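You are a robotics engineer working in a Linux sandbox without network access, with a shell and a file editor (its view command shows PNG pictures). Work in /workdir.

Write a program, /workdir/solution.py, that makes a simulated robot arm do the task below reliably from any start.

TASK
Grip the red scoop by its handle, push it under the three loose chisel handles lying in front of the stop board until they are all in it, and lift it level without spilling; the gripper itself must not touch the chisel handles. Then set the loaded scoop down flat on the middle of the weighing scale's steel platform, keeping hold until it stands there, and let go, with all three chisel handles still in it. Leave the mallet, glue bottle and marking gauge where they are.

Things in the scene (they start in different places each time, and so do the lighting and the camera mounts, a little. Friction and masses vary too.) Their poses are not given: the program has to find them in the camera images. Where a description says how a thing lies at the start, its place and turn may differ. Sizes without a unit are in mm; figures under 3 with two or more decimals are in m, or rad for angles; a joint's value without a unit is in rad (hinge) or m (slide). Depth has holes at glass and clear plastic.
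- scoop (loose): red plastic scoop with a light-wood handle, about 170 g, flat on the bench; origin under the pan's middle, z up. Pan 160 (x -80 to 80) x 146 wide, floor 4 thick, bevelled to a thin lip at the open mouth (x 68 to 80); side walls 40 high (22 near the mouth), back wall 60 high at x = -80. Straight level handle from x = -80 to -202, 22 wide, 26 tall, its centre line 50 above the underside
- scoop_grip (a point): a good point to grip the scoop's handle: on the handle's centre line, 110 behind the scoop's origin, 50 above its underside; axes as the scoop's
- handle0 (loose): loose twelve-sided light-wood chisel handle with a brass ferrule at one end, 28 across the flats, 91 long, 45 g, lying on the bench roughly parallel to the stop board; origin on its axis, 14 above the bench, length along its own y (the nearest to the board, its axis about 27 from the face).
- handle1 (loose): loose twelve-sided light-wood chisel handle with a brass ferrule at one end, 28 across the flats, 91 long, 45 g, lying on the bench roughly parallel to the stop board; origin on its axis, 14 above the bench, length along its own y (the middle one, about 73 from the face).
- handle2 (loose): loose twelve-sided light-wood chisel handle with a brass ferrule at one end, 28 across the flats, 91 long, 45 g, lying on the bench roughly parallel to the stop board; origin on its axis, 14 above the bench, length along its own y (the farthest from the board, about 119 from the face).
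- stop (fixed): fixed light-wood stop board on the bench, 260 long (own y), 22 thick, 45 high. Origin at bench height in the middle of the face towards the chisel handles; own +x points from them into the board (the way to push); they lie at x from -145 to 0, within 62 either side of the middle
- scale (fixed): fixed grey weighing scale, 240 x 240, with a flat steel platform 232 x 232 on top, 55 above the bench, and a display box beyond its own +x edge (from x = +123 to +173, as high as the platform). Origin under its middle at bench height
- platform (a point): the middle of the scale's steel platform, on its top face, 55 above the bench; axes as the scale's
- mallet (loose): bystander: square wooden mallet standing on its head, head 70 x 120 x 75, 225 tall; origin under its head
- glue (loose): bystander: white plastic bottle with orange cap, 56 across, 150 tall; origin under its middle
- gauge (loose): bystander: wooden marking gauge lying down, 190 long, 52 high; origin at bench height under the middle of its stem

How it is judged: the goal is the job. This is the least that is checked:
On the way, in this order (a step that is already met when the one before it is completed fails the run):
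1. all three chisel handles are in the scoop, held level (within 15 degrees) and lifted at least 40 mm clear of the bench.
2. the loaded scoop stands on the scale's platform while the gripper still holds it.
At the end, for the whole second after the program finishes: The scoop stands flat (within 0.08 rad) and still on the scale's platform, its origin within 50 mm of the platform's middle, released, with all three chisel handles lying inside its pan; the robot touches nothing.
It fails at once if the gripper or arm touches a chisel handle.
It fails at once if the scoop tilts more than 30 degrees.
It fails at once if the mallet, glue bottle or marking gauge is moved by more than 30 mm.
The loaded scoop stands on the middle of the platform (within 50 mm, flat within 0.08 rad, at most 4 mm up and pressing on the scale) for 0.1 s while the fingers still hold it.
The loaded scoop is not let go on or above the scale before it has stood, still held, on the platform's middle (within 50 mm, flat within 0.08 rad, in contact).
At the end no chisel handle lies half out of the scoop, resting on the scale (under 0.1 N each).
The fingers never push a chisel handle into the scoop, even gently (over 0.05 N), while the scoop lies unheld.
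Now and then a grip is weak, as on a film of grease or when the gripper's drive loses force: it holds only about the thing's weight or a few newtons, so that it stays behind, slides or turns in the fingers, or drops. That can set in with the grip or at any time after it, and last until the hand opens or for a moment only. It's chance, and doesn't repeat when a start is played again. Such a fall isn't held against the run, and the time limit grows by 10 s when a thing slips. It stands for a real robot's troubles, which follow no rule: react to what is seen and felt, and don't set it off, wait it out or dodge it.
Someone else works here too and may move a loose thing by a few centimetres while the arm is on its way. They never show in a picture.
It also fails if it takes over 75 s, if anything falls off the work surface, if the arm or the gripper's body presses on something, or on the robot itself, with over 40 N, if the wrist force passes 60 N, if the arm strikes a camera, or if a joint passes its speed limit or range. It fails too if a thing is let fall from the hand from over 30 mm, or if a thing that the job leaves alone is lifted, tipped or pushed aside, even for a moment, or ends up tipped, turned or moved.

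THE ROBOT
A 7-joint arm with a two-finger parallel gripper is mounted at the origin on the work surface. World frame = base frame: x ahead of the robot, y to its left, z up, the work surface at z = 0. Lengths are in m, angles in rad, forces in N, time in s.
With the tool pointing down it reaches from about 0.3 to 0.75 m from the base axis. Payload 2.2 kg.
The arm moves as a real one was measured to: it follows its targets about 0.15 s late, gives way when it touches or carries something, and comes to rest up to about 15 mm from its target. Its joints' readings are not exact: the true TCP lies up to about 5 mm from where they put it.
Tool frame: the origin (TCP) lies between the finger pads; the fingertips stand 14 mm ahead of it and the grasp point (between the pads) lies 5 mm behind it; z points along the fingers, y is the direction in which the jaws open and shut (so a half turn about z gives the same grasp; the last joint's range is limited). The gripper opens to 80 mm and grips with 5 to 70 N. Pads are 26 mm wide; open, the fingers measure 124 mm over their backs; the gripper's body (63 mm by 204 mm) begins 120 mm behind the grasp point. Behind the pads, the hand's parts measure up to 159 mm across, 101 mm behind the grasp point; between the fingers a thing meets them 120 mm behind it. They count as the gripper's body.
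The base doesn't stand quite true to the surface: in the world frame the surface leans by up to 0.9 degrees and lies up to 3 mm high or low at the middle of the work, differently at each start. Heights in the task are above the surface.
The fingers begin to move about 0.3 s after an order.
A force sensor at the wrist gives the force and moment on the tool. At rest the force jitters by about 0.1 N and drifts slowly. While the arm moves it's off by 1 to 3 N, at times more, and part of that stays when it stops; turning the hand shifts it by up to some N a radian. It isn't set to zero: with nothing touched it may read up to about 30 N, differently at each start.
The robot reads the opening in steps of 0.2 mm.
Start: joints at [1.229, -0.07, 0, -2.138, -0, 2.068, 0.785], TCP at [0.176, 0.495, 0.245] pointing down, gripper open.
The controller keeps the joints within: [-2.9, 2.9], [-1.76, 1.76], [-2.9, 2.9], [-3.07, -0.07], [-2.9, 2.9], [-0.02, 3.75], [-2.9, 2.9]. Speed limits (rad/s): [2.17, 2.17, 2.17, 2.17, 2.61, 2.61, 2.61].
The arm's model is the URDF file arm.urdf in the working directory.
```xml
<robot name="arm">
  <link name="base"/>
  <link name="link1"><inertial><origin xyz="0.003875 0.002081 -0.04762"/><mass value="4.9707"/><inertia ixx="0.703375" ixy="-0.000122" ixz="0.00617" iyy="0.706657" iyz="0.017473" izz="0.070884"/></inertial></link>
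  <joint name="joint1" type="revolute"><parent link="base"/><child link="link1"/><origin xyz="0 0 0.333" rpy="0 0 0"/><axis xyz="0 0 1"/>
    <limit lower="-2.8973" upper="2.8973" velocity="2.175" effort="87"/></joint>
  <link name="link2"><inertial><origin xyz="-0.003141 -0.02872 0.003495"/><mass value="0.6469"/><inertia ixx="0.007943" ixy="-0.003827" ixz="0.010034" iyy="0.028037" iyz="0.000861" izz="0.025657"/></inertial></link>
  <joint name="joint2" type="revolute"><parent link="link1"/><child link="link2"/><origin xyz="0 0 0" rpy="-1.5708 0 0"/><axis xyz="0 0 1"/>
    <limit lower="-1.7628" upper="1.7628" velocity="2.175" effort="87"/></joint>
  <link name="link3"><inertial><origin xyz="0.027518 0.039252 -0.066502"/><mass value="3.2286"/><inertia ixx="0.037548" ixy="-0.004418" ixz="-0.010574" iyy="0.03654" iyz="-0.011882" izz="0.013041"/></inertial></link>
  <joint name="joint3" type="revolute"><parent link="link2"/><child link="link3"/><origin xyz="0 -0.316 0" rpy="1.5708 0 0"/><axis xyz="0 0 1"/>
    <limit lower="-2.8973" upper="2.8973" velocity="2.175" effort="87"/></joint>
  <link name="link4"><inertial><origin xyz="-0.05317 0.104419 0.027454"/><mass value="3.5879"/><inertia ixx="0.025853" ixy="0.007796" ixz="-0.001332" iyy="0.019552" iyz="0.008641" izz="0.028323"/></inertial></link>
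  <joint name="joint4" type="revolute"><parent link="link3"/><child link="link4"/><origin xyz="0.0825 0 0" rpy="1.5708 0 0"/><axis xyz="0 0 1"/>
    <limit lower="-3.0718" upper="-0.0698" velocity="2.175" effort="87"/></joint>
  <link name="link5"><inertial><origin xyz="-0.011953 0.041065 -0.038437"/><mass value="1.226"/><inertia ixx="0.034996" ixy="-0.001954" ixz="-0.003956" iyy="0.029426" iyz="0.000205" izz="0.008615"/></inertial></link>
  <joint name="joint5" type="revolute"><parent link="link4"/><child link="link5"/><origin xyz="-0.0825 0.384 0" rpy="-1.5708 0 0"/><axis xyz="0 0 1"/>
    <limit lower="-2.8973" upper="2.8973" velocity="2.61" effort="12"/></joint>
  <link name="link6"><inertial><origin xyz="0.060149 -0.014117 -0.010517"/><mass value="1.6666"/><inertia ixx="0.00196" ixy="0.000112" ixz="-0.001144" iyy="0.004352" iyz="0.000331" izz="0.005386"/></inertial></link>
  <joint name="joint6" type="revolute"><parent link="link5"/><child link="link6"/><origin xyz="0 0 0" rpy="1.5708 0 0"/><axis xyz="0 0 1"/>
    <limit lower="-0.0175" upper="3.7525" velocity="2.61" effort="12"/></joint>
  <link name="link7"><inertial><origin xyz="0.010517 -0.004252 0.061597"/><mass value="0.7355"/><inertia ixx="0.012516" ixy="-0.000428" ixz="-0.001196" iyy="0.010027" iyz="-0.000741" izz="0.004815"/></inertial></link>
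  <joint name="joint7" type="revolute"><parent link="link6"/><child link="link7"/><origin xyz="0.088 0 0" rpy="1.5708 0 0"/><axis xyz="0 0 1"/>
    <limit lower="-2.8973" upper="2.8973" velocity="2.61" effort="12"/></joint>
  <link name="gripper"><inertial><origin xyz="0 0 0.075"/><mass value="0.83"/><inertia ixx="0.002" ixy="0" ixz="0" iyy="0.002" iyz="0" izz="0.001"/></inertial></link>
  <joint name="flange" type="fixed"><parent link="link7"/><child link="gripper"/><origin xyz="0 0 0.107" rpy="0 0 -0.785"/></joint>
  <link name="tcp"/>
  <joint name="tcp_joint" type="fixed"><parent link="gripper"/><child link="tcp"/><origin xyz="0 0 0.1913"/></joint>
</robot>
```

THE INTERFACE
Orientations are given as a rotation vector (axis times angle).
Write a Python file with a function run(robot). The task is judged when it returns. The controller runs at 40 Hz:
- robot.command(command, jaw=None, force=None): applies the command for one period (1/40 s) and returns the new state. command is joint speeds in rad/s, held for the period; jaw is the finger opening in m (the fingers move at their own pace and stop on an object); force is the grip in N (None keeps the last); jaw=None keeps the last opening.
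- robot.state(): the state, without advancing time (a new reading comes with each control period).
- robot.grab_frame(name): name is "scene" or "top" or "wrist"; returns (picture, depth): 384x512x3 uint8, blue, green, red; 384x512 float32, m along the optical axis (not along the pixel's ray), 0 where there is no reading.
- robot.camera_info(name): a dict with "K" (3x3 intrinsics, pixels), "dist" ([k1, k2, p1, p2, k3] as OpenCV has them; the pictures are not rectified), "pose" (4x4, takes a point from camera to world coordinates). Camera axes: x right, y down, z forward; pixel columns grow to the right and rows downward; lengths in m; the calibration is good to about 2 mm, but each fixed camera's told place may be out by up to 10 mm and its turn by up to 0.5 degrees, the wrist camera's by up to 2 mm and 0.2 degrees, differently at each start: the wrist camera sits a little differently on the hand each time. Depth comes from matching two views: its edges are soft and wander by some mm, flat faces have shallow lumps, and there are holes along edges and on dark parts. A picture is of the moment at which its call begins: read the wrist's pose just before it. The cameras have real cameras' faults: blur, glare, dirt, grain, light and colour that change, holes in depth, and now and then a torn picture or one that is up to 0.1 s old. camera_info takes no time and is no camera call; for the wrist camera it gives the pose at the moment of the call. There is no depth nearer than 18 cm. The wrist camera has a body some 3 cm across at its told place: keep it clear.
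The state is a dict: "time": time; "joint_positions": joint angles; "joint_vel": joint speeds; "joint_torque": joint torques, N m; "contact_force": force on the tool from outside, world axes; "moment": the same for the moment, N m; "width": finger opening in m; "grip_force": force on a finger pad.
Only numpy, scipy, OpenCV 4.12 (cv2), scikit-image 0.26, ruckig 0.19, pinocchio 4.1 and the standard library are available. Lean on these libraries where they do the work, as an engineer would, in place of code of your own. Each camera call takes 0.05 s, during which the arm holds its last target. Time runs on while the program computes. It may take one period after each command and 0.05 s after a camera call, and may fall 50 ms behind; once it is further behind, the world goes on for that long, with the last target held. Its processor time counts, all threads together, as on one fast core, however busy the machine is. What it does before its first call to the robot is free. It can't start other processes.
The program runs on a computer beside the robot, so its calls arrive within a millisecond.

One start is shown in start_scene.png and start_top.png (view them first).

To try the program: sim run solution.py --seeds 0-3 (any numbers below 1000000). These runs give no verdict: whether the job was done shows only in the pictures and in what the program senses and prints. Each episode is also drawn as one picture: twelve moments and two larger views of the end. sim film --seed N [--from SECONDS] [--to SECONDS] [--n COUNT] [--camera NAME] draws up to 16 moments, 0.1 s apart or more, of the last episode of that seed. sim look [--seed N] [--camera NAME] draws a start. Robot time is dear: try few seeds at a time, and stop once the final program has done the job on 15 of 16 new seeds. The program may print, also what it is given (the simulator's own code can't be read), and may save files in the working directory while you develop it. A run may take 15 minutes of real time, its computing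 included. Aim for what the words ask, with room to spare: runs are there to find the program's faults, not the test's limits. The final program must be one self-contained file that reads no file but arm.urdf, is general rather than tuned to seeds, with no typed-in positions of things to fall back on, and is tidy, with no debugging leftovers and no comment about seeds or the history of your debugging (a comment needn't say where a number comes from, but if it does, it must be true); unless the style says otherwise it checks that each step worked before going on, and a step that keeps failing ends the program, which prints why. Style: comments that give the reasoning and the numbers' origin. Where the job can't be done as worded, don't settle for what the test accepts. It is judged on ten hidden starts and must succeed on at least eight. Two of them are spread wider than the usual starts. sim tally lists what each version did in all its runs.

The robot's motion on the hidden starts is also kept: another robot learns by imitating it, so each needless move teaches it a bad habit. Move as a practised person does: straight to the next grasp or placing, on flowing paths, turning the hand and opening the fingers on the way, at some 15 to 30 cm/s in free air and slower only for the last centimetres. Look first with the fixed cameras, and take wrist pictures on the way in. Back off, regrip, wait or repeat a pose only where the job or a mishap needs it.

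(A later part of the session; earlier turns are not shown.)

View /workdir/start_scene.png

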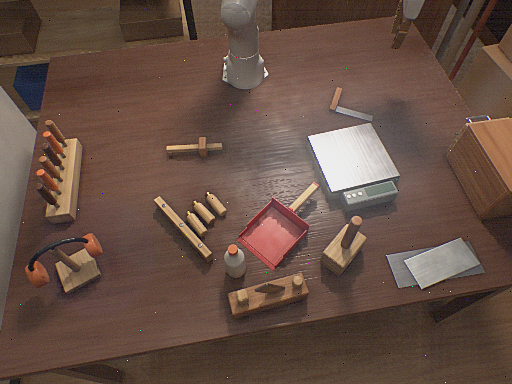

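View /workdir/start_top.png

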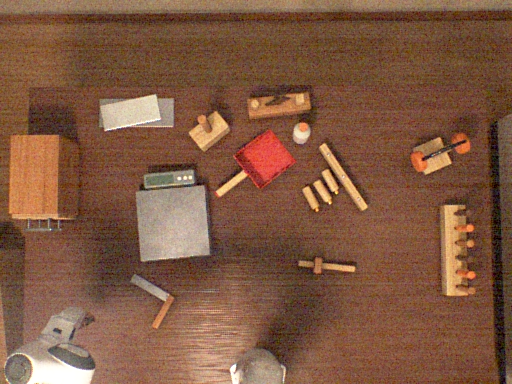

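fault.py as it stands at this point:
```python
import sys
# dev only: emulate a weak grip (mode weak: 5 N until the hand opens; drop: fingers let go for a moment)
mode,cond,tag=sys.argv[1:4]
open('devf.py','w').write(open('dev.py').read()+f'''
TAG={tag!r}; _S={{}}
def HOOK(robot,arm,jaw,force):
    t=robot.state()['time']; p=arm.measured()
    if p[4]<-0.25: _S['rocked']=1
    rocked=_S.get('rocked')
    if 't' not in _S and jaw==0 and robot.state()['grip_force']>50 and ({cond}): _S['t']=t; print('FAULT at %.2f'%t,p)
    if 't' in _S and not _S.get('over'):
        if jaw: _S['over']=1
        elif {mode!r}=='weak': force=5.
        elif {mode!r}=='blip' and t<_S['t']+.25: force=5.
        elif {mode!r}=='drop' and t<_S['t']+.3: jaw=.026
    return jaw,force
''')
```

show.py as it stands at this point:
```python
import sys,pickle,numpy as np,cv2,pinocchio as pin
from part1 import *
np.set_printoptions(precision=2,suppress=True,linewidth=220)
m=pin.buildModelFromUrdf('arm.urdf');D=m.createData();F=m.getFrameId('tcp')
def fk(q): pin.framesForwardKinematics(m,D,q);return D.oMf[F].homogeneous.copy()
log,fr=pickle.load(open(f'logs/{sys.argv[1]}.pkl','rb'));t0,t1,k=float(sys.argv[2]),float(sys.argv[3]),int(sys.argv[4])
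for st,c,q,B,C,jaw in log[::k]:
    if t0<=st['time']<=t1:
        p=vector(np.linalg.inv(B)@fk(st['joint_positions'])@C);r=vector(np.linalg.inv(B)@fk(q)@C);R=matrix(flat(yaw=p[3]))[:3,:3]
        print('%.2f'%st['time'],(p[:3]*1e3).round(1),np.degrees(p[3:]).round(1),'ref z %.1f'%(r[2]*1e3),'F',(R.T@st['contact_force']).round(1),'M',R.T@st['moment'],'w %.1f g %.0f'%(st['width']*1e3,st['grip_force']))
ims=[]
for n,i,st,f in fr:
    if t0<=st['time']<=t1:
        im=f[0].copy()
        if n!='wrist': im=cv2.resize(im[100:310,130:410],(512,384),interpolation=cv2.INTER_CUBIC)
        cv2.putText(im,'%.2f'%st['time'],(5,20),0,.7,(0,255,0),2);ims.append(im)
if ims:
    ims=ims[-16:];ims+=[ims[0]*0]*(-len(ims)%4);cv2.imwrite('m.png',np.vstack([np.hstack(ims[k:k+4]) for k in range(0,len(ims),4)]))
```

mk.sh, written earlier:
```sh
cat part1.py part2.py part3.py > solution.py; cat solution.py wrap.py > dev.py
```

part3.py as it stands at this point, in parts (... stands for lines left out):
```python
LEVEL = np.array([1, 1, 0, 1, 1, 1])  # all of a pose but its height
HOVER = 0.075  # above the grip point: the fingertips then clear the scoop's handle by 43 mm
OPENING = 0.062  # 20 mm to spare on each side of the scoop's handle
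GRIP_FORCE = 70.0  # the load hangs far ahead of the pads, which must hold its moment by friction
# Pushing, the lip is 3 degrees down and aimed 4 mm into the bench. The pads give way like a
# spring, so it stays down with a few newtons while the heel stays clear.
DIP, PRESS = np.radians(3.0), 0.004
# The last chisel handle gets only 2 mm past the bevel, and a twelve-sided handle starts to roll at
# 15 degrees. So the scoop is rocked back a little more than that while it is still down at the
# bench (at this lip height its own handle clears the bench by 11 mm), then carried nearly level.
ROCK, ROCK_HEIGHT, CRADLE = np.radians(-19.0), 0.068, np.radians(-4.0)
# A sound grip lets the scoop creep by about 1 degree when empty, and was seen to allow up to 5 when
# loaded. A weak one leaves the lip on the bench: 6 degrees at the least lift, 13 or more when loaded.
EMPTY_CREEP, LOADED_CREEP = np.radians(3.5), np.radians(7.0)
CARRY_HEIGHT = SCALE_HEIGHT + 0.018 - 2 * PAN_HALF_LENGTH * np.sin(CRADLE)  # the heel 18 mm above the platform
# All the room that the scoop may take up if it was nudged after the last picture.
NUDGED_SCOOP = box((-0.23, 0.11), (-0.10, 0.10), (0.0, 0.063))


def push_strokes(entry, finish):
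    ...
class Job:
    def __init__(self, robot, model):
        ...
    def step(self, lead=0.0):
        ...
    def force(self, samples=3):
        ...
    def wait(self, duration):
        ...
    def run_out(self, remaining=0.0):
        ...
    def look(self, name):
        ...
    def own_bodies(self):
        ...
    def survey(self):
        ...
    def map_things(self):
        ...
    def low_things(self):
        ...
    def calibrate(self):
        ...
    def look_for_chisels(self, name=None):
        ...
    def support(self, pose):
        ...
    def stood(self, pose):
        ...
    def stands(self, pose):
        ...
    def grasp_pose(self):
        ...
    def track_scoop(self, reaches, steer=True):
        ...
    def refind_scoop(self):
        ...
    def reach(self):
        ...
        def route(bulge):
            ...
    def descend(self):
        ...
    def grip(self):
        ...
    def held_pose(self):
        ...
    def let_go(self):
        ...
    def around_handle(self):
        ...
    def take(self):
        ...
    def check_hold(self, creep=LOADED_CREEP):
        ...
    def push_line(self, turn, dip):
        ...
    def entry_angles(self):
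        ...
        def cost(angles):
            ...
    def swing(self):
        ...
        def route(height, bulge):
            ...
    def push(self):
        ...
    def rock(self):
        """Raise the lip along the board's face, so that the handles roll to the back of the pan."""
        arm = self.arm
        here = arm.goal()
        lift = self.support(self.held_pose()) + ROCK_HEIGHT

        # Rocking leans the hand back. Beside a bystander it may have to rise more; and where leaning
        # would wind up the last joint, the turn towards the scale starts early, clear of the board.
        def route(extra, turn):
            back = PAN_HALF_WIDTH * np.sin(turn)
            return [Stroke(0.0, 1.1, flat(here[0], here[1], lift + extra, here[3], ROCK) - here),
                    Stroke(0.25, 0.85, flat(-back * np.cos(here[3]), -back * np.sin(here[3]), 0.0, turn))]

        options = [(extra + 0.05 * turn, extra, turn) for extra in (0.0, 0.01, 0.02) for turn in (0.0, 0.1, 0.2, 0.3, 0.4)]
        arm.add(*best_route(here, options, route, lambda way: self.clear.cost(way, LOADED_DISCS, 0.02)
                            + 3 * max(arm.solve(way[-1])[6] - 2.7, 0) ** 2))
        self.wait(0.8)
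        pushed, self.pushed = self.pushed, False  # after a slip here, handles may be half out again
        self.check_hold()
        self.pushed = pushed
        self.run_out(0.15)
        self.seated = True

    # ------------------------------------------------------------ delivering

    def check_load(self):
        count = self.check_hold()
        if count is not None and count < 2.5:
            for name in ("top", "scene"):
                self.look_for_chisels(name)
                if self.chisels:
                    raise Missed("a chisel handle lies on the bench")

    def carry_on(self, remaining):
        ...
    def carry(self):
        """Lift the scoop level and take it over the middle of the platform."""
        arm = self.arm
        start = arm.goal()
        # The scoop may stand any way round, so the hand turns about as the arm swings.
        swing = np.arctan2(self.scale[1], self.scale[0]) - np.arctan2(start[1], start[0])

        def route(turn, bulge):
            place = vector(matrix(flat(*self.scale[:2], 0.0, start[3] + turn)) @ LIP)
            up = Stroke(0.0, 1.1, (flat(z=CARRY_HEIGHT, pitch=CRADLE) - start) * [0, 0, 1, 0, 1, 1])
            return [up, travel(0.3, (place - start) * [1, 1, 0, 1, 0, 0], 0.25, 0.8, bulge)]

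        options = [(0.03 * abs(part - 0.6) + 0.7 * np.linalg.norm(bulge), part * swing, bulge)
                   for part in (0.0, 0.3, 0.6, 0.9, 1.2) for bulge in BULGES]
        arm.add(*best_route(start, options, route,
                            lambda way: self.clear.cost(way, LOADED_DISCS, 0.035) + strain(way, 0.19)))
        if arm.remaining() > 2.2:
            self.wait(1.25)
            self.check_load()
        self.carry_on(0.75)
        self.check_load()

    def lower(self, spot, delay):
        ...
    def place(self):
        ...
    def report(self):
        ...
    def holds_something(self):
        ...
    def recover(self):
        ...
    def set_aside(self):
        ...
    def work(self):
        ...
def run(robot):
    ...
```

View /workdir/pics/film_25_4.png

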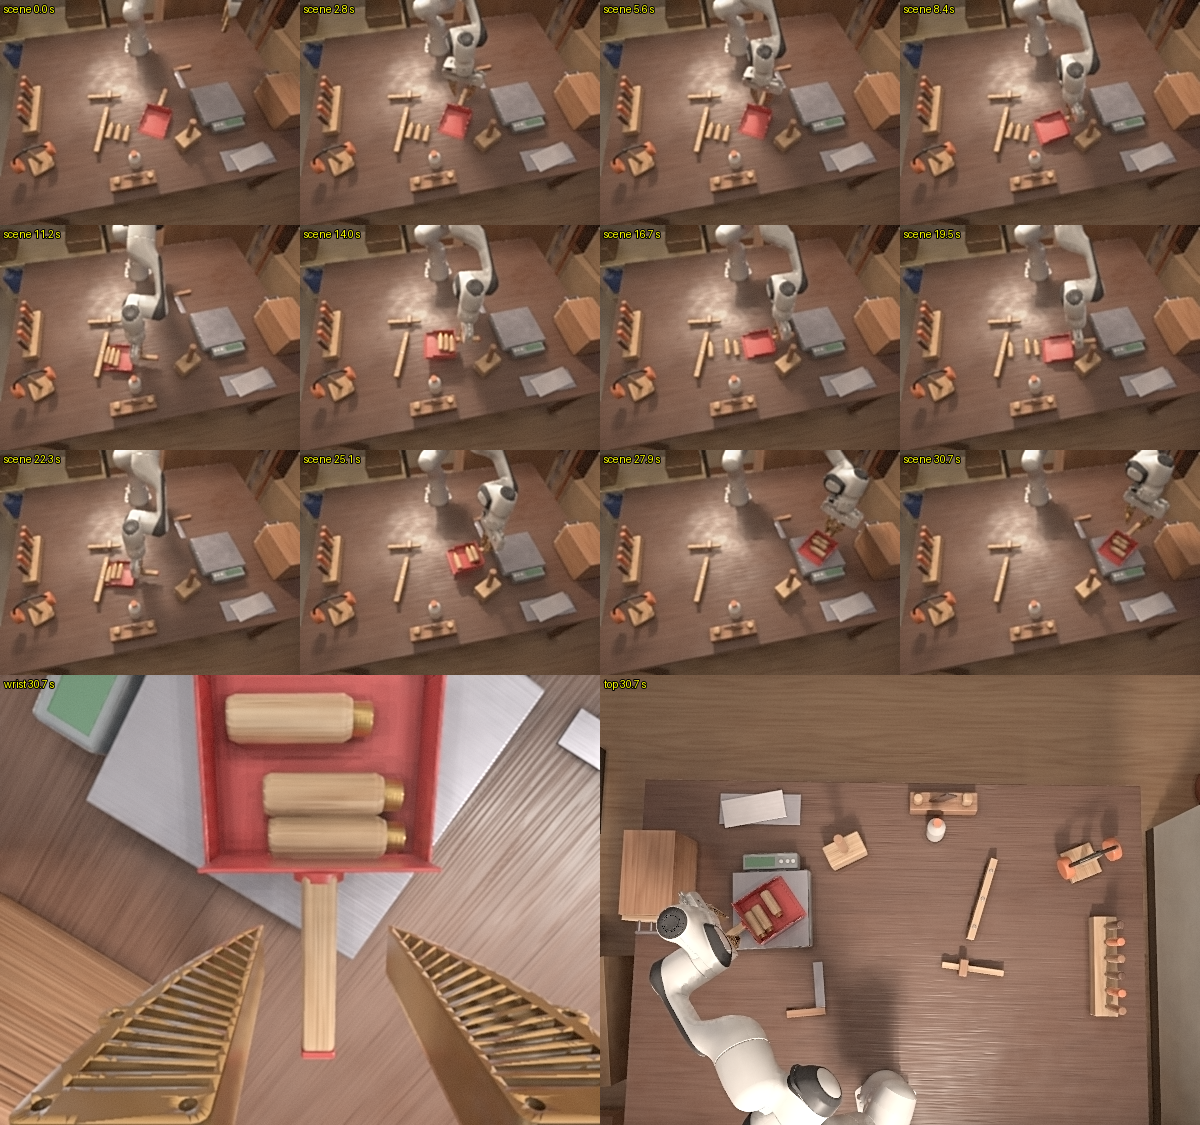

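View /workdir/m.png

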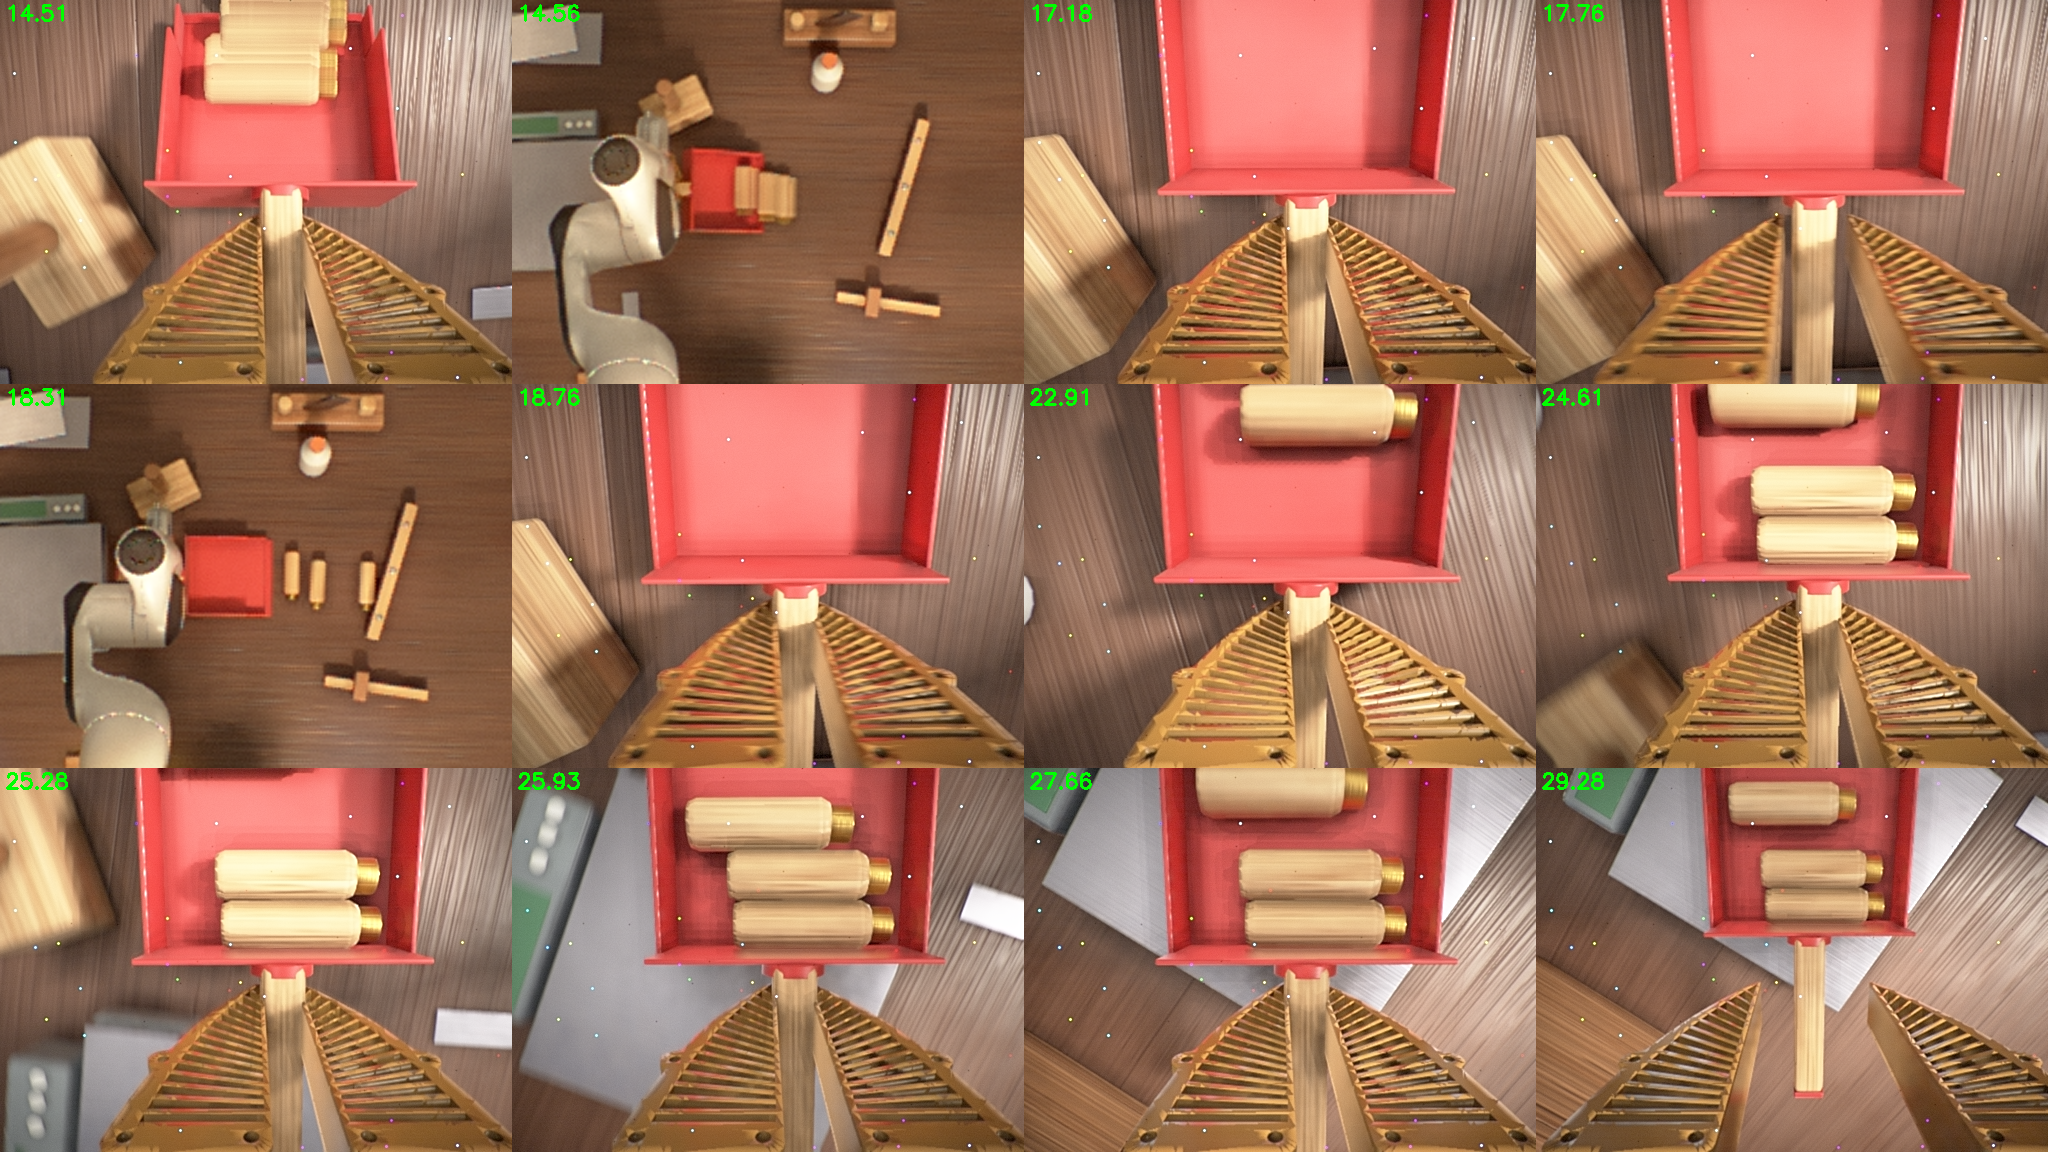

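```bash
cd /workdir; python3 - <<'E'
def rep(a,b):
    global s
    assert s.count(a)==1,(s.count(a),a)
    s=s.replace(a,b)
s=open('part3.py').read()
rep("""# bench (at this lip height its own handle clears the bench by 11 mm), then carried nearly level.
ROCK, ROCK_HEIGHT, CRADLE = np.radians(-19.0), 0.068, np.radians(-4.0)""","""# bench (at this lip height its own handle clears the bench by 11 mm). It is then lifted and carried
# nearly level, with just enough tilt left that a handle which rebounds cannot roll to the mouth.
ROCK, ROCK_HEIGHT, CRADLE = np.radians(-19.0), 0.068, np.radians(-8.0)""")
rep("np.radians(3.5), np.radians(7.0)","np.radians(3.5), np.radians(9.0)")
rep('''        if count is not None and count < 2.5:
            for name''','''        if count is not None and count < 2.5:
            self.wait(settle)
            for name''')
rep('''    def check_load(self):
''','''    def check_load(self, settle=0.0):
        """If fewer than three show in the pan, look on the bench, after `settle` seconds more of
        motion to uncover it. One that is on neither lies farther forward in the pan."""
''')
rep('''            self.wait(1.25)
            self.check_load()''','''            self.wait(0.8)
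            self.check_load(settle=0.6)''')
open('part3.py','w').write(s)
E
sh mk.sh
python3 fault.py weak "p[2]<0.0 and p[1]<-0.30" w3; sim run devf.py --seeds 6-6;  python3 fault.py weak "rocked and p[1]>0.14" w4; sim run devf.py --seeds 5-5; python3 fault.py drop "rocked and p[1]>0.12" d3; sim run devf.py --seeds 12-12
```

```text
seed 6: ran (23.24 s, 0.17 s of it while the program computed)
  peaks (forces smoothed over 0.04 s; joint_speed as a share of its limit): {'wrist_N': 8.92, 'joint_speed': 0.36}
  printed:
    0.07-0.27 survey ('top', array([639.7, -11. , -37.3]), array([ 554.8, -385.3,  -95.7]), array([602.1, 282. ]), 2.81)
    2.24-2.32 track_scoop 6.1
    2.59-2.67 track_scoop 5.7
    2.99-3.07 track_scoop 1.0
    3.99-4.04 look_for_chisels (3, 2.78)
    4.47-4.52 check_hold (0.23, array([ 0.6, -0.3, -0.3,  0.1,  0.1,  0. ]))
    4.52-4.57 calibrate [ 566.2 -385.1  -94.5]
    0.27-4.57 take [643.1  -9.2   0.  -36.    0.    0. ]
    4.57-4.57 entry_angles [0. 3.]
       route risk 0.002 bulge 0.03 top 0.020
    5.22-5.29 check_hold (0.23, array([-0. , -0.3, -0.3,  0. ,  0.2, -0.1]))
    6.12-6.19 look_for_chisels (3, 2.78)
    6.37-6.44 check_hold (0.23, array([-0. ,  0.3,  0.1, -0.1, -0.2, -0. ]))
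    FAULT at 7.84 [ 0.5783 -0.301  -0.0038 -1.6488  0.0516  0.0028]
    Slip: the grip went weak or empty.
    8.27-8.32 check_hold (0.35, array([ 1.3, -0.3,  3.2, -0.1, -1.6, -0.1]))
    8.32-8.37 look_for_chisels (1, 0.84)
    7.87-8.89 recover False
    8.89-8.94 track_scoop 1.1
    9.47-9.52 look_for_chisels (1, 0.91)
    9.94-9.99 check_hold (0.22, array([-0.2,  0.2, -0. , -0.2,  0.1, -0.1]))
    8.89-9.99 take [ 579.7 -261.3   -0.   -94.9    0.1   -0.1]
    9.99-9.99 entry_angles [0. 3.]
    Slip: the grip went weak or empty.
    10.57-10.62 check_hold (0.34, array([ 2.1, -0.5,  2.1, -0.2, -1.2, -0.2]))
    10.62-10.67 look_for_chisels (1, 0.88)
    10.17-11.17 recover False
    11.17-11.22 track_scoop 0.3
    11.72-11.77 look_for_chisels (1, 0.92)
    12.19-12.24 check_hold (0.42, array([ 0.4, -0. ,  0. , -0. , -0. ,  0. ]))
    11.17-12.24 take [ 580.1 -261.4    0.   -95.1   -0.     0. ]
    12.24-12.24 entry_angles [0. 3.]
    12.24-14.14 push [-0.2  5.5 -4.1  0.   3.4 -0. ]
    14.94-15.02 check_hold (1.03, array([-1.4, -0.1, -3.5, -0.1,  1.5,  0.1]))
    16.22-16.29 check_hold (3.22, array([-3.2, -0. , -8.2,  0. ,  3.2,  0. ]))
    17.39-17.47 check_hold (3.13, array([-0.5,  0. , -0.3,  0.1,  0.8,  0. ]))
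    18.17-18.24 check_hold (3.16, array([ 0.1,  0. , -0.1,  0.1, -0.2,  0. ]))
    18.24-20.27 lower [600.1 282.6  54.4 -59.1  -0.2   0.1]
    20.27-20.32 check_hold (3.28, array([ 0.1, -0.2,  0.3, -0.1, -0.1,  0. ]))
    Done: the scoop stands 1 mm from the platform's middle with three chisel handles in it.
    q7 max 2.56
    log logs/1b0ew3.pkl
seed 6 drawn, picture: /workdir/pics/film_26_6.png
1 run
seed 5: ran (17.44 s, 0.14 s of it while the program computed)
  peaks (forces smoothed over 0.04 s; joint_speed as a share of its limit): {'wrist_N': 8.72, 'joint_speed': 0.48}
  printed:
    0.00-0.19 survey ('top', array([508.4,  11.2, -55.3]), array([ 626.2, -294.8,  -94.8]), array([652.5, 287.5]), 3.0)
    2.07-2.14 track_scoop 8.9
    2.42-2.49 track_scoop 4.9
    2.82-2.89 track_scoop 2.1
    3.84-3.89 look_for_chisels (3, 3.07)
    4.32-4.37 check_hold (0.23, array([ 0.9, -0.3, -0. , -0.1, -0.1, -0. ]))
    4.37-4.42 calibrate [ 636.7 -297.5  -93.8]
    0.19-4.42 take [513.4   6.5   0.  -53.5   0.    0. ]
    4.42-4.42 entry_angles [0. 3.]
    5.12-5.19 check_hold (0.23, array([-0.1,  0.1, -0.2, -0. ,  0.1,  0. ]))
    5.64-5.72 look_for_chisels (3, 3.22)
    5.89-5.97 check_hold (0.23, array([-0.2, -0.1, -0.1,  0.1,  0.1, -0.1]))
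    4.42-8.97 push [ 0.7  4.3 -4.2  0.1  3.6 -0.1]
    9.77-9.84 check_hold (0.93, array([-0.2, -0.2, -0.7, -0. ,  0.2, -0.1]))
    10.99-11.07 check_hold (3.29, array([-0.8, -0.4, -2.1, -0.2,  0.6,  0. ]))
    12.59-12.67 check_hold (3.35, array([ 0.5,  0.1, -0.1,  0.1, -0.5,  0. ]))
    FAULT at 12.79 [ 0.6801  0.1405  0.0971 -1.2028 -0.1498  0.0008]
    12.67-14.47 lower [654.6 285.3  57.1 -64.9  -0.3   0.2]
    14.47-14.52 check_hold (3.28, array([-0.3, -0.8, -0.7, -0.4, -0.2,  0. ]))
    Done: the scoop stands 1 mm from the platform's middle with three chisel handles in it.
    q7 max 2.54
    log logs/689ew4.pkl
seed 5 drawn, picture: /workdir/pics/film_27_5.png
1 run
seed 12: ran (19.52 s, 0.25 s of it while the program computed)
  peaks (forces smoothed over 0.04 s; joint_speed as a share of its limit): {'wrist_N': 13.32, 'joint_speed': 0.49}
  printed:
    0.10-0.30 survey ('top', array([560.9,  70. , -48.9]), array([ 555.4, -249.3,  -83.3]), array([587.1, 389.8]), 2.56)
    2.08-2.15 track_scoop 14.1
    2.42-2.50 track_scoop 2.9
    2.83-2.90 track_scoop 0.7
    3.83-3.88 look_for_chisels (3, 2.56)
    4.30-4.35 check_hold (0.23, array([ 0.5,  0.2,  0.1, -0.1, -0.1,  0.1]))
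    4.35-4.40 calibrate [ 564.9 -260.2  -82. ]
    0.30-4.40 take [563.1  58.9   0.  -47.7   0.    0. ]
    4.40-4.40 entry_angles [0. 3.]
    5.10-5.17 check_hold (0.23, array([-0.1, -0.2, -0.3, -0.1,  0.2, -0.1]))
    5.47-5.55 look_for_chisels (3, 2.58)
    5.72-5.80 check_hold (0.23, array([ 0.1,  0.1,  0. ,  0.1,  0. , -0.1]))
    Slip: the grip went weak or empty.
    8.05-8.10 check_hold (0.71, array([-1.6, -0. ,  1.9, -0.1, -2.6,  0.1]))
    8.10-8.15 look_for_chisels (0, 0.0)
    7.65-8.68 recover False
    8.68-8.72 track_scoop 0.4
    9.25-9.30 look_for_chisels (0, 0.0)
    9.72-9.78 check_hold (0.6, array([ 0.3,  0.2,  0.3, -0.2, -0.1, -0. ]))
    8.68-9.78 take [ 552.8 -172.     0.3  -82.3   -0.1   -0. ]
    9.78-9.78 entry_angles [0. 3.]
    9.78-11.30 push [-0.3 -0.3 -4.2  0.1  3.4 -0.1]
       route risk 0.007 bulge 0.00 top 0.068
    12.10-12.18 check_hold (0.9, array([-1.5,  0.2, -1.1,  0.1,  0.3,  0.1]))
    13.32-13.40 check_hold (3.08, array([-3. , -0. , -6. , -0.1,  2.9,  0. ]))
    FAULT at 14.90 [ 0.6115  0.123   0.0958 -1.0347 -0.139   0.0007]
    15.20-15.28 check_hold (3.22, array([ 0.7,  0.1,  0.5,  0.1, -0.8,  0. ]))
    15.28-16.52 lower [583.  380.1  73.7 -47.8  -0.9   0.2]
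    16.52-16.57 check_hold (3.8, array([ 23.5, -22. , -18.3,  -9.4,   1.5,   0. ]))
    Done: the scoop stands 33 mm from the platform's middle with three chisel handles in it.
    q7 max 2.60
    log logs/0e40d3.pkl
seed 12 drawn, picture: /workdir/pics/film_28_12.png
1 run
```

```bash
cd /workdir; python3 show.py 689ew4 12.6 15.2 6; python3 show.py 0e40d3 14.8 20 3
```

View /workdir/m.png

```text
12.72 [678.7 123.1  97. ] [-69.9  -8.5   0. ] ref z 96.0 F [ 6.3  0.7 -3.9] M [ 0.11  0.41 -0.23] w 19.7 g 70
12.87 [682.1 156.   97.6] [-67.9  -8.7   0. ] ref z 95.7 F [ 7.8  0.1 -3.4] M [ 0.08 -0.09 -0.24] w 21.6 g 5
13.02 [685.1 183.   98.7] [-66.2  -8.8   0. ] ref z 94.3 F [ 7.3 -1.2 -3. ] M [-0.02  0.   -0.25] w 21.6 g 5
13.17 [685.1 202.1  96.7] [-65.3  -8.2  -0. ] ref z 90.2 F [ 6.2 -1.1 -3.6] M [-0.14 -0.05 -0.26] w 21.6 g 5
13.32 [685.1 210.4  91.9] [-65.1  -7.2   0.1] ref z 82.9 F [ 7.3 -0.9 -3.3] M [-0.05 -0.21 -0.28] w 21.6 g 5
13.47 [685.6 212.5  85.3] [-64.9  -5.5  -0. ] ref z 74.0 F [ 7.3 -1.2 -2.3] M [-0.08 -0.19 -0.29] w 21.6 g 5
13.62 [686.9 214.2  75.5] [-64.9  -3.4   0. ] ref z 66.2 F [ 7.1 -1.  -2.7] M [-0.04 -0.24 -0.28] w 21.6 g 5
13.77 [688.3 213.9  66.6] [-64.8  -1.7   0.1] ref z 61.5 F [ 7.8 -0.9 -2.8] M [-0.01 -0.36 -0.27] w 21.6 g 5
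13.92 [688.7 213.3  61.1] [-64.8  -0.5   0. ] ref z 58.4 F [ 7.8 -0.8 -2.5] M [ 0.02 -0.41 -0.25] w 21.6 g 5
14.07 [688.6 213.1  59.1] [-64.9  -0.3   0.1] ref z 55.4 F [ 7.5 -1.  -2.5] M [ 0.03 -0.37 -0.25] w 21.6 g 5
14.22 [688.4 212.8  57.4] [-64.9  -0.3   0.1] ref z 52.4 F [ 7.5 -2.5  2.3] M [-0.36 -0.43 -0.25] w 21.6 g 5
14.37 [688.6 212.9  57.4] [-64.9  -0.3   0.2] ref z 54.8 F [ 7.6 -1.4  1. ] M [-0.16 -0.39 -0.26] w 21.6 g 5
14.57 [607.5 385.3 108.8] [-64.8  -0.7   0.2] ref z 108.7 F [ 7.6 -1.3  1.6] M [-0.19 -0.45 -0.31] w 19.7 g 70
14.72 [607.5 385.3 108.9] [-64.8  -0.7   0.2] ref z 108.7 F [ 7.8 -1.1  1. ] M [-0.12 -0.45 -0.29] w 19.7 g 70
14.87 [607.5 385.3 108.9] [-64.8  -0.7   0.2] ref z 108.7 F [ 7.9 -0.4 -0.2] M [ 0.15 -0.48 -0.23] w 22.0 g 1
15.02 [606.4 385.1 107.7] [-64.8  -0.7   0.1] ref z 108.7 F [ 7.6 -0.9 -0.8] M [-0.   -0.4  -0.23] w 35.3 g 0
15.17 [606.1 385.1 107.4] [-64.8  -0.6   0. ] ref z 110.1 F [ 7.8 -1.1 -1.1] M [ 0.02 -0.4  -0.25] w 50.3 g 0
14.82 [609.1 104.5  95.8] [-60.4  -8.    0. ] ref z 95.3 F [-4.5  6.4 -4.3] M [-0.21  0.71  0.21] w 18.5 g 70
14.90 [611.5 123.   95.8] [-59.3  -8.    0. ] ref z 95.3 F [-5.2  5.6 -4.6] M [-0.21  0.71  0.19] w 18.5 g 70
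14.97 [613.8 141.5  95.8] [-58.2  -8.    0. ] ref z 95.3 F [-3.8  5.3 -6.2] M [-0.21  0.71  0.2 ] w 18.5 g 70
15.05 [616.  160.1  95.8] [-57.1  -8.    0. ] ref z 95.3 F [-4.1  5.3 -5.8] M [-0.2   0.71  0.18] w 18.5 g 70
15.12 [618.  178.8  95.8] [-56.1  -8.    0.1] ref z 95.3 F [-5.3  5.8 -5.1] M [-0.23  0.73  0.19] w 18.5 g 70
15.20 [619.9 197.3  95.9] [-55.1  -8.    0.1] ref z 95.3 F [-4.2  6.4 -5.1] M [-0.23  0.75  0.17] w 18.5 g 70
15.32 [625.3 228.6  99.4] [-53.1  -9.    0.2] ref z 97.0 F [-4.5  7.2 -2.2] M [-0.16  0.37  0.18] w 24.9 g 0
15.40 [628.1 245.7 101.7] [-52.   -9.1   0.2] ref z 96.8 F [-4.1  7.2 -1.9] M [-0.24  0.28  0.18] w 25.8 g 0
15.47 [630.  261.6 102.5] [-51.   -9.    0.2] ref z 96.4 F [-4.1  6.8 -1.2] M [-0.29  0.26  0.15] w 25.9 g 0
15.55 [631.2 276.5 101.6] [-50.1  -8.8   0.1] ref z 95.7 F [-2.9  6.1 -1.1] M [-0.36 -0.02  0.13] w 25.9 g 1
15.62 [632.2 289.1 100.4] [-49.4  -8.7   0.1] ref z 94.6 F [-3.4  5.2  0.6] M [-0.65 -0.03 -0.07] w 23.9 g 8
15.70 [632.2 299.3  99. ] [-48.9  -8.4  -0.1] ref z 93.0 F [-3.   5.8  0.4] M [-0.4  -0.03  0.18] w 18.2 g 47
15.78 [634.7 309.3  98.3] [-48.2  -8.1   0.1] ref z 90.6 F [-3.7  6.2  1. ] M [-0.48 -0.18  0.11] w 16.3 g 66
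15.85 [636.5 315.7  97. ] [-47.9  -7.7   0.2] ref z 87.5 F [-3.3  6.   2. ] M [-0.53 -0.21  0.05] w 16.3 g 66
15.93 [637.2 319.2  94.6] [-47.7  -7.1   0.3] ref z 83.6 F [-3.1  5.7  2.8] M [-0.61 -0.35  0.05] w 16.3 g 66
16.00 [636.9 320.1  91.7] [-47.6  -6.5   0.2] ref z 79.2 F [-3.   6.3  4.3] M [-0.49 -0.45  0.08] w 16.3 g 66
16.07 [636.5 320.8  88.3] [-47.5  -5.6   0.2] ref z 74.7 F [-3.6  5.6  5.5] M [-0.66 -0.44  0.05] w 16.3 g 66
16.15 [636.  321.6  84.4] [-47.5  -4.6   0.1] ref z 70.4 F [-3.7  4.8  7.3] M [-0.86 -0.38  0.06] w 16.3 g 66
16.23 [635.4 322.3  80.2] [-47.5  -3.5   0.1] ref z 66.7 F [-4.7  4.4  9.6] M [-1.1  -0.24  0.03] w 16.3 g 66
16.30 [634.9 323.1  76.2] [-47.5  -2.5   0. ] ref z 64.0 F [-5.2  4.2 10.6] M [-1.17 -0.09  0.02] w 16.3 g 66
16.38 [634.7 323.7  72.8] [-47.5  -1.5   0.1] ref z 67.1 F [-5.8  4.3 12. ] M [-1.14  0.07  0.02] w 16.3 g 66
16.45 [635.5 323.6  72.3] [-47.5  -1.    0.2] ref z 74.5 F [-4.7  4.3  8.1] M [-1.29 -0.19  0.  ] w 16.3 g 66
16.52 [636.7 320.9  75. ] [-47.8  -0.9   0.2] ref z 76.5 F [-4.9  6.5  0.9] M [-0.29  0.14  0.1 ] w 16.3 g 66
16.65 [509.7 459.6 125.5] [-47.7  -2.9  -0.1] ref z 128.2 F [-4.7  6.7  7.9] M [-0.31 -0.18  0.1 ] w 16.3 g 66
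16.73 [509.9 459.8 125.7] [-47.7  -2.9  -0.1] ref z 128.2 F [-4.2  4.7  5.9] M [-0.94 -0.2   0.09] w 16.3 g 66
16.80 [509.9 459.8 125.8] [-47.7  -2.9  -0.1] ref z 128.2 F [-4.3  4.5  5.6] M [-1.03 -0.22  0.04] w 16.3 g 66
16.88 [509.9 459.8 125.8] [-47.7  -2.9  -0.1] ref z 128.2 F [-4.3  4.3  5.6] M [-1.04 -0.24  0.02] w 16.3 g 66
16.95 [509.9 459.8 125.8] [-47.6  -2.9  -0.1] ref z 128.2 F [-3.1  6.2  3.7] M [-0.65 -0.29  0.12] w 20.8 g 15
17.02 [509.7 459.7 125.5] [-47.4  -2.9  -0.1] ref z 128.2 F [-3.3  6.7 -1.6] M [-0.24  0.08  0.2 ] w 27.2 g 0
17.10 [509.3 459.4 125. ] [-47.4  -2.9  -0.2] ref z 128.2 F [-3.5  6.8 -1.9] M [-0.26  0.05  0.21] w 34.4 g 0
17.18 [509.2 459.3 124.8] [-47.3  -2.9  -0.2] ref z 128.3 F [-3.4  6.7 -1.8] M [-0.23  0.06  0.2 ] w 41.9 g 0
17.25 [509.1 459.4 124.8] [-47.3  -2.8  -0.2] ref z 129.6 F [-3.6  6.7 -1.8] M [-0.26  0.05  0.21] w 49.3 g 0
17.32 [508.4 459.5 124.8] [-47.3  -2.7  -0.3] ref z 133.3 F [-3.7  6.8 -2.2] M [-0.21  0.05  0.22] w 56.9 g 0
17.40 [506.9 459.5 126.2] [-47.2  -2.3  -0.6] ref z 140.1 F [-4.2  6.4 -2.4] M [-0.25  0.08  0.2 ] w 60.9 g 0
17.48 [506.4 459.9 130.6] [-47.1  -1.9  -0.7] ref z 149.8 F [-3.9  6.4 -2.5] M [-0.26  0.07  0.19] w 61.8 g 0
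17.55 [507.3 460.4 138.3] [-47.1  -1.6  -0.6] ref z 161.6 F [-3.6  7.3 -2.4] M [-0.24  0.05  0.21] w 61.9 g 0
17.62 [508.6 460.5 148.4] [-47.2  -1.4  -0.4] ref z 174.0 F [-3.6  6.8 -2.2] M [-0.24 -0.    0.22] w 61.9 g 0
17.70 [509.3 460.3 159.7] [-47.3  -1.1  -0.2] ref z 185.2 F [-3.1  6.5 -1. ] M [-0.21 -0.03  0.21] w 61.9 g 0
17.77 [509.1 460.1 171.1] [-47.4  -0.9  -0.2] ref z 193.9 F [-3.9  5.7 -1.6] M [-0.25 -0.03  0.22] w 61.9 g 0
17.85 [508.4 460.  181.7] [-47.4  -0.5  -0.2] ref z 199.7 F [-3.8  5.5 -1.9] M [-0.24 -0.04  0.21] w 61.9 g 0
17.93 [507.7 460.  190.8] [-47.4  -0.3  -0.2] ref z 202.5 F [-3.7  6.4 -0.2] M [-0.25 -0.03  0.22] w 61.9 g 0
18.00 [507.4 459.7 197.9] [-47.4  -0.1  -0.2] ref z 203.2 F [-2.9  6.6 -0. ] M [-0.26 -0.07  0.21] w 61.9 g 0
18.07 [507.6 459.8 202.3] [-47.4  -0.1  -0.1] ref z 203.2 F [-3.8  6.3 -0.6] M [-0.31 -0.05  0.22] w 61.9 g 0
18.15 [507.9 460.2 203.6] [-47.4  -0.1   0.1] ref z 203.2 F [-3.4  6.6 -1.2] M [-0.23 -0.04  0.22] w 61.9 g 0
```

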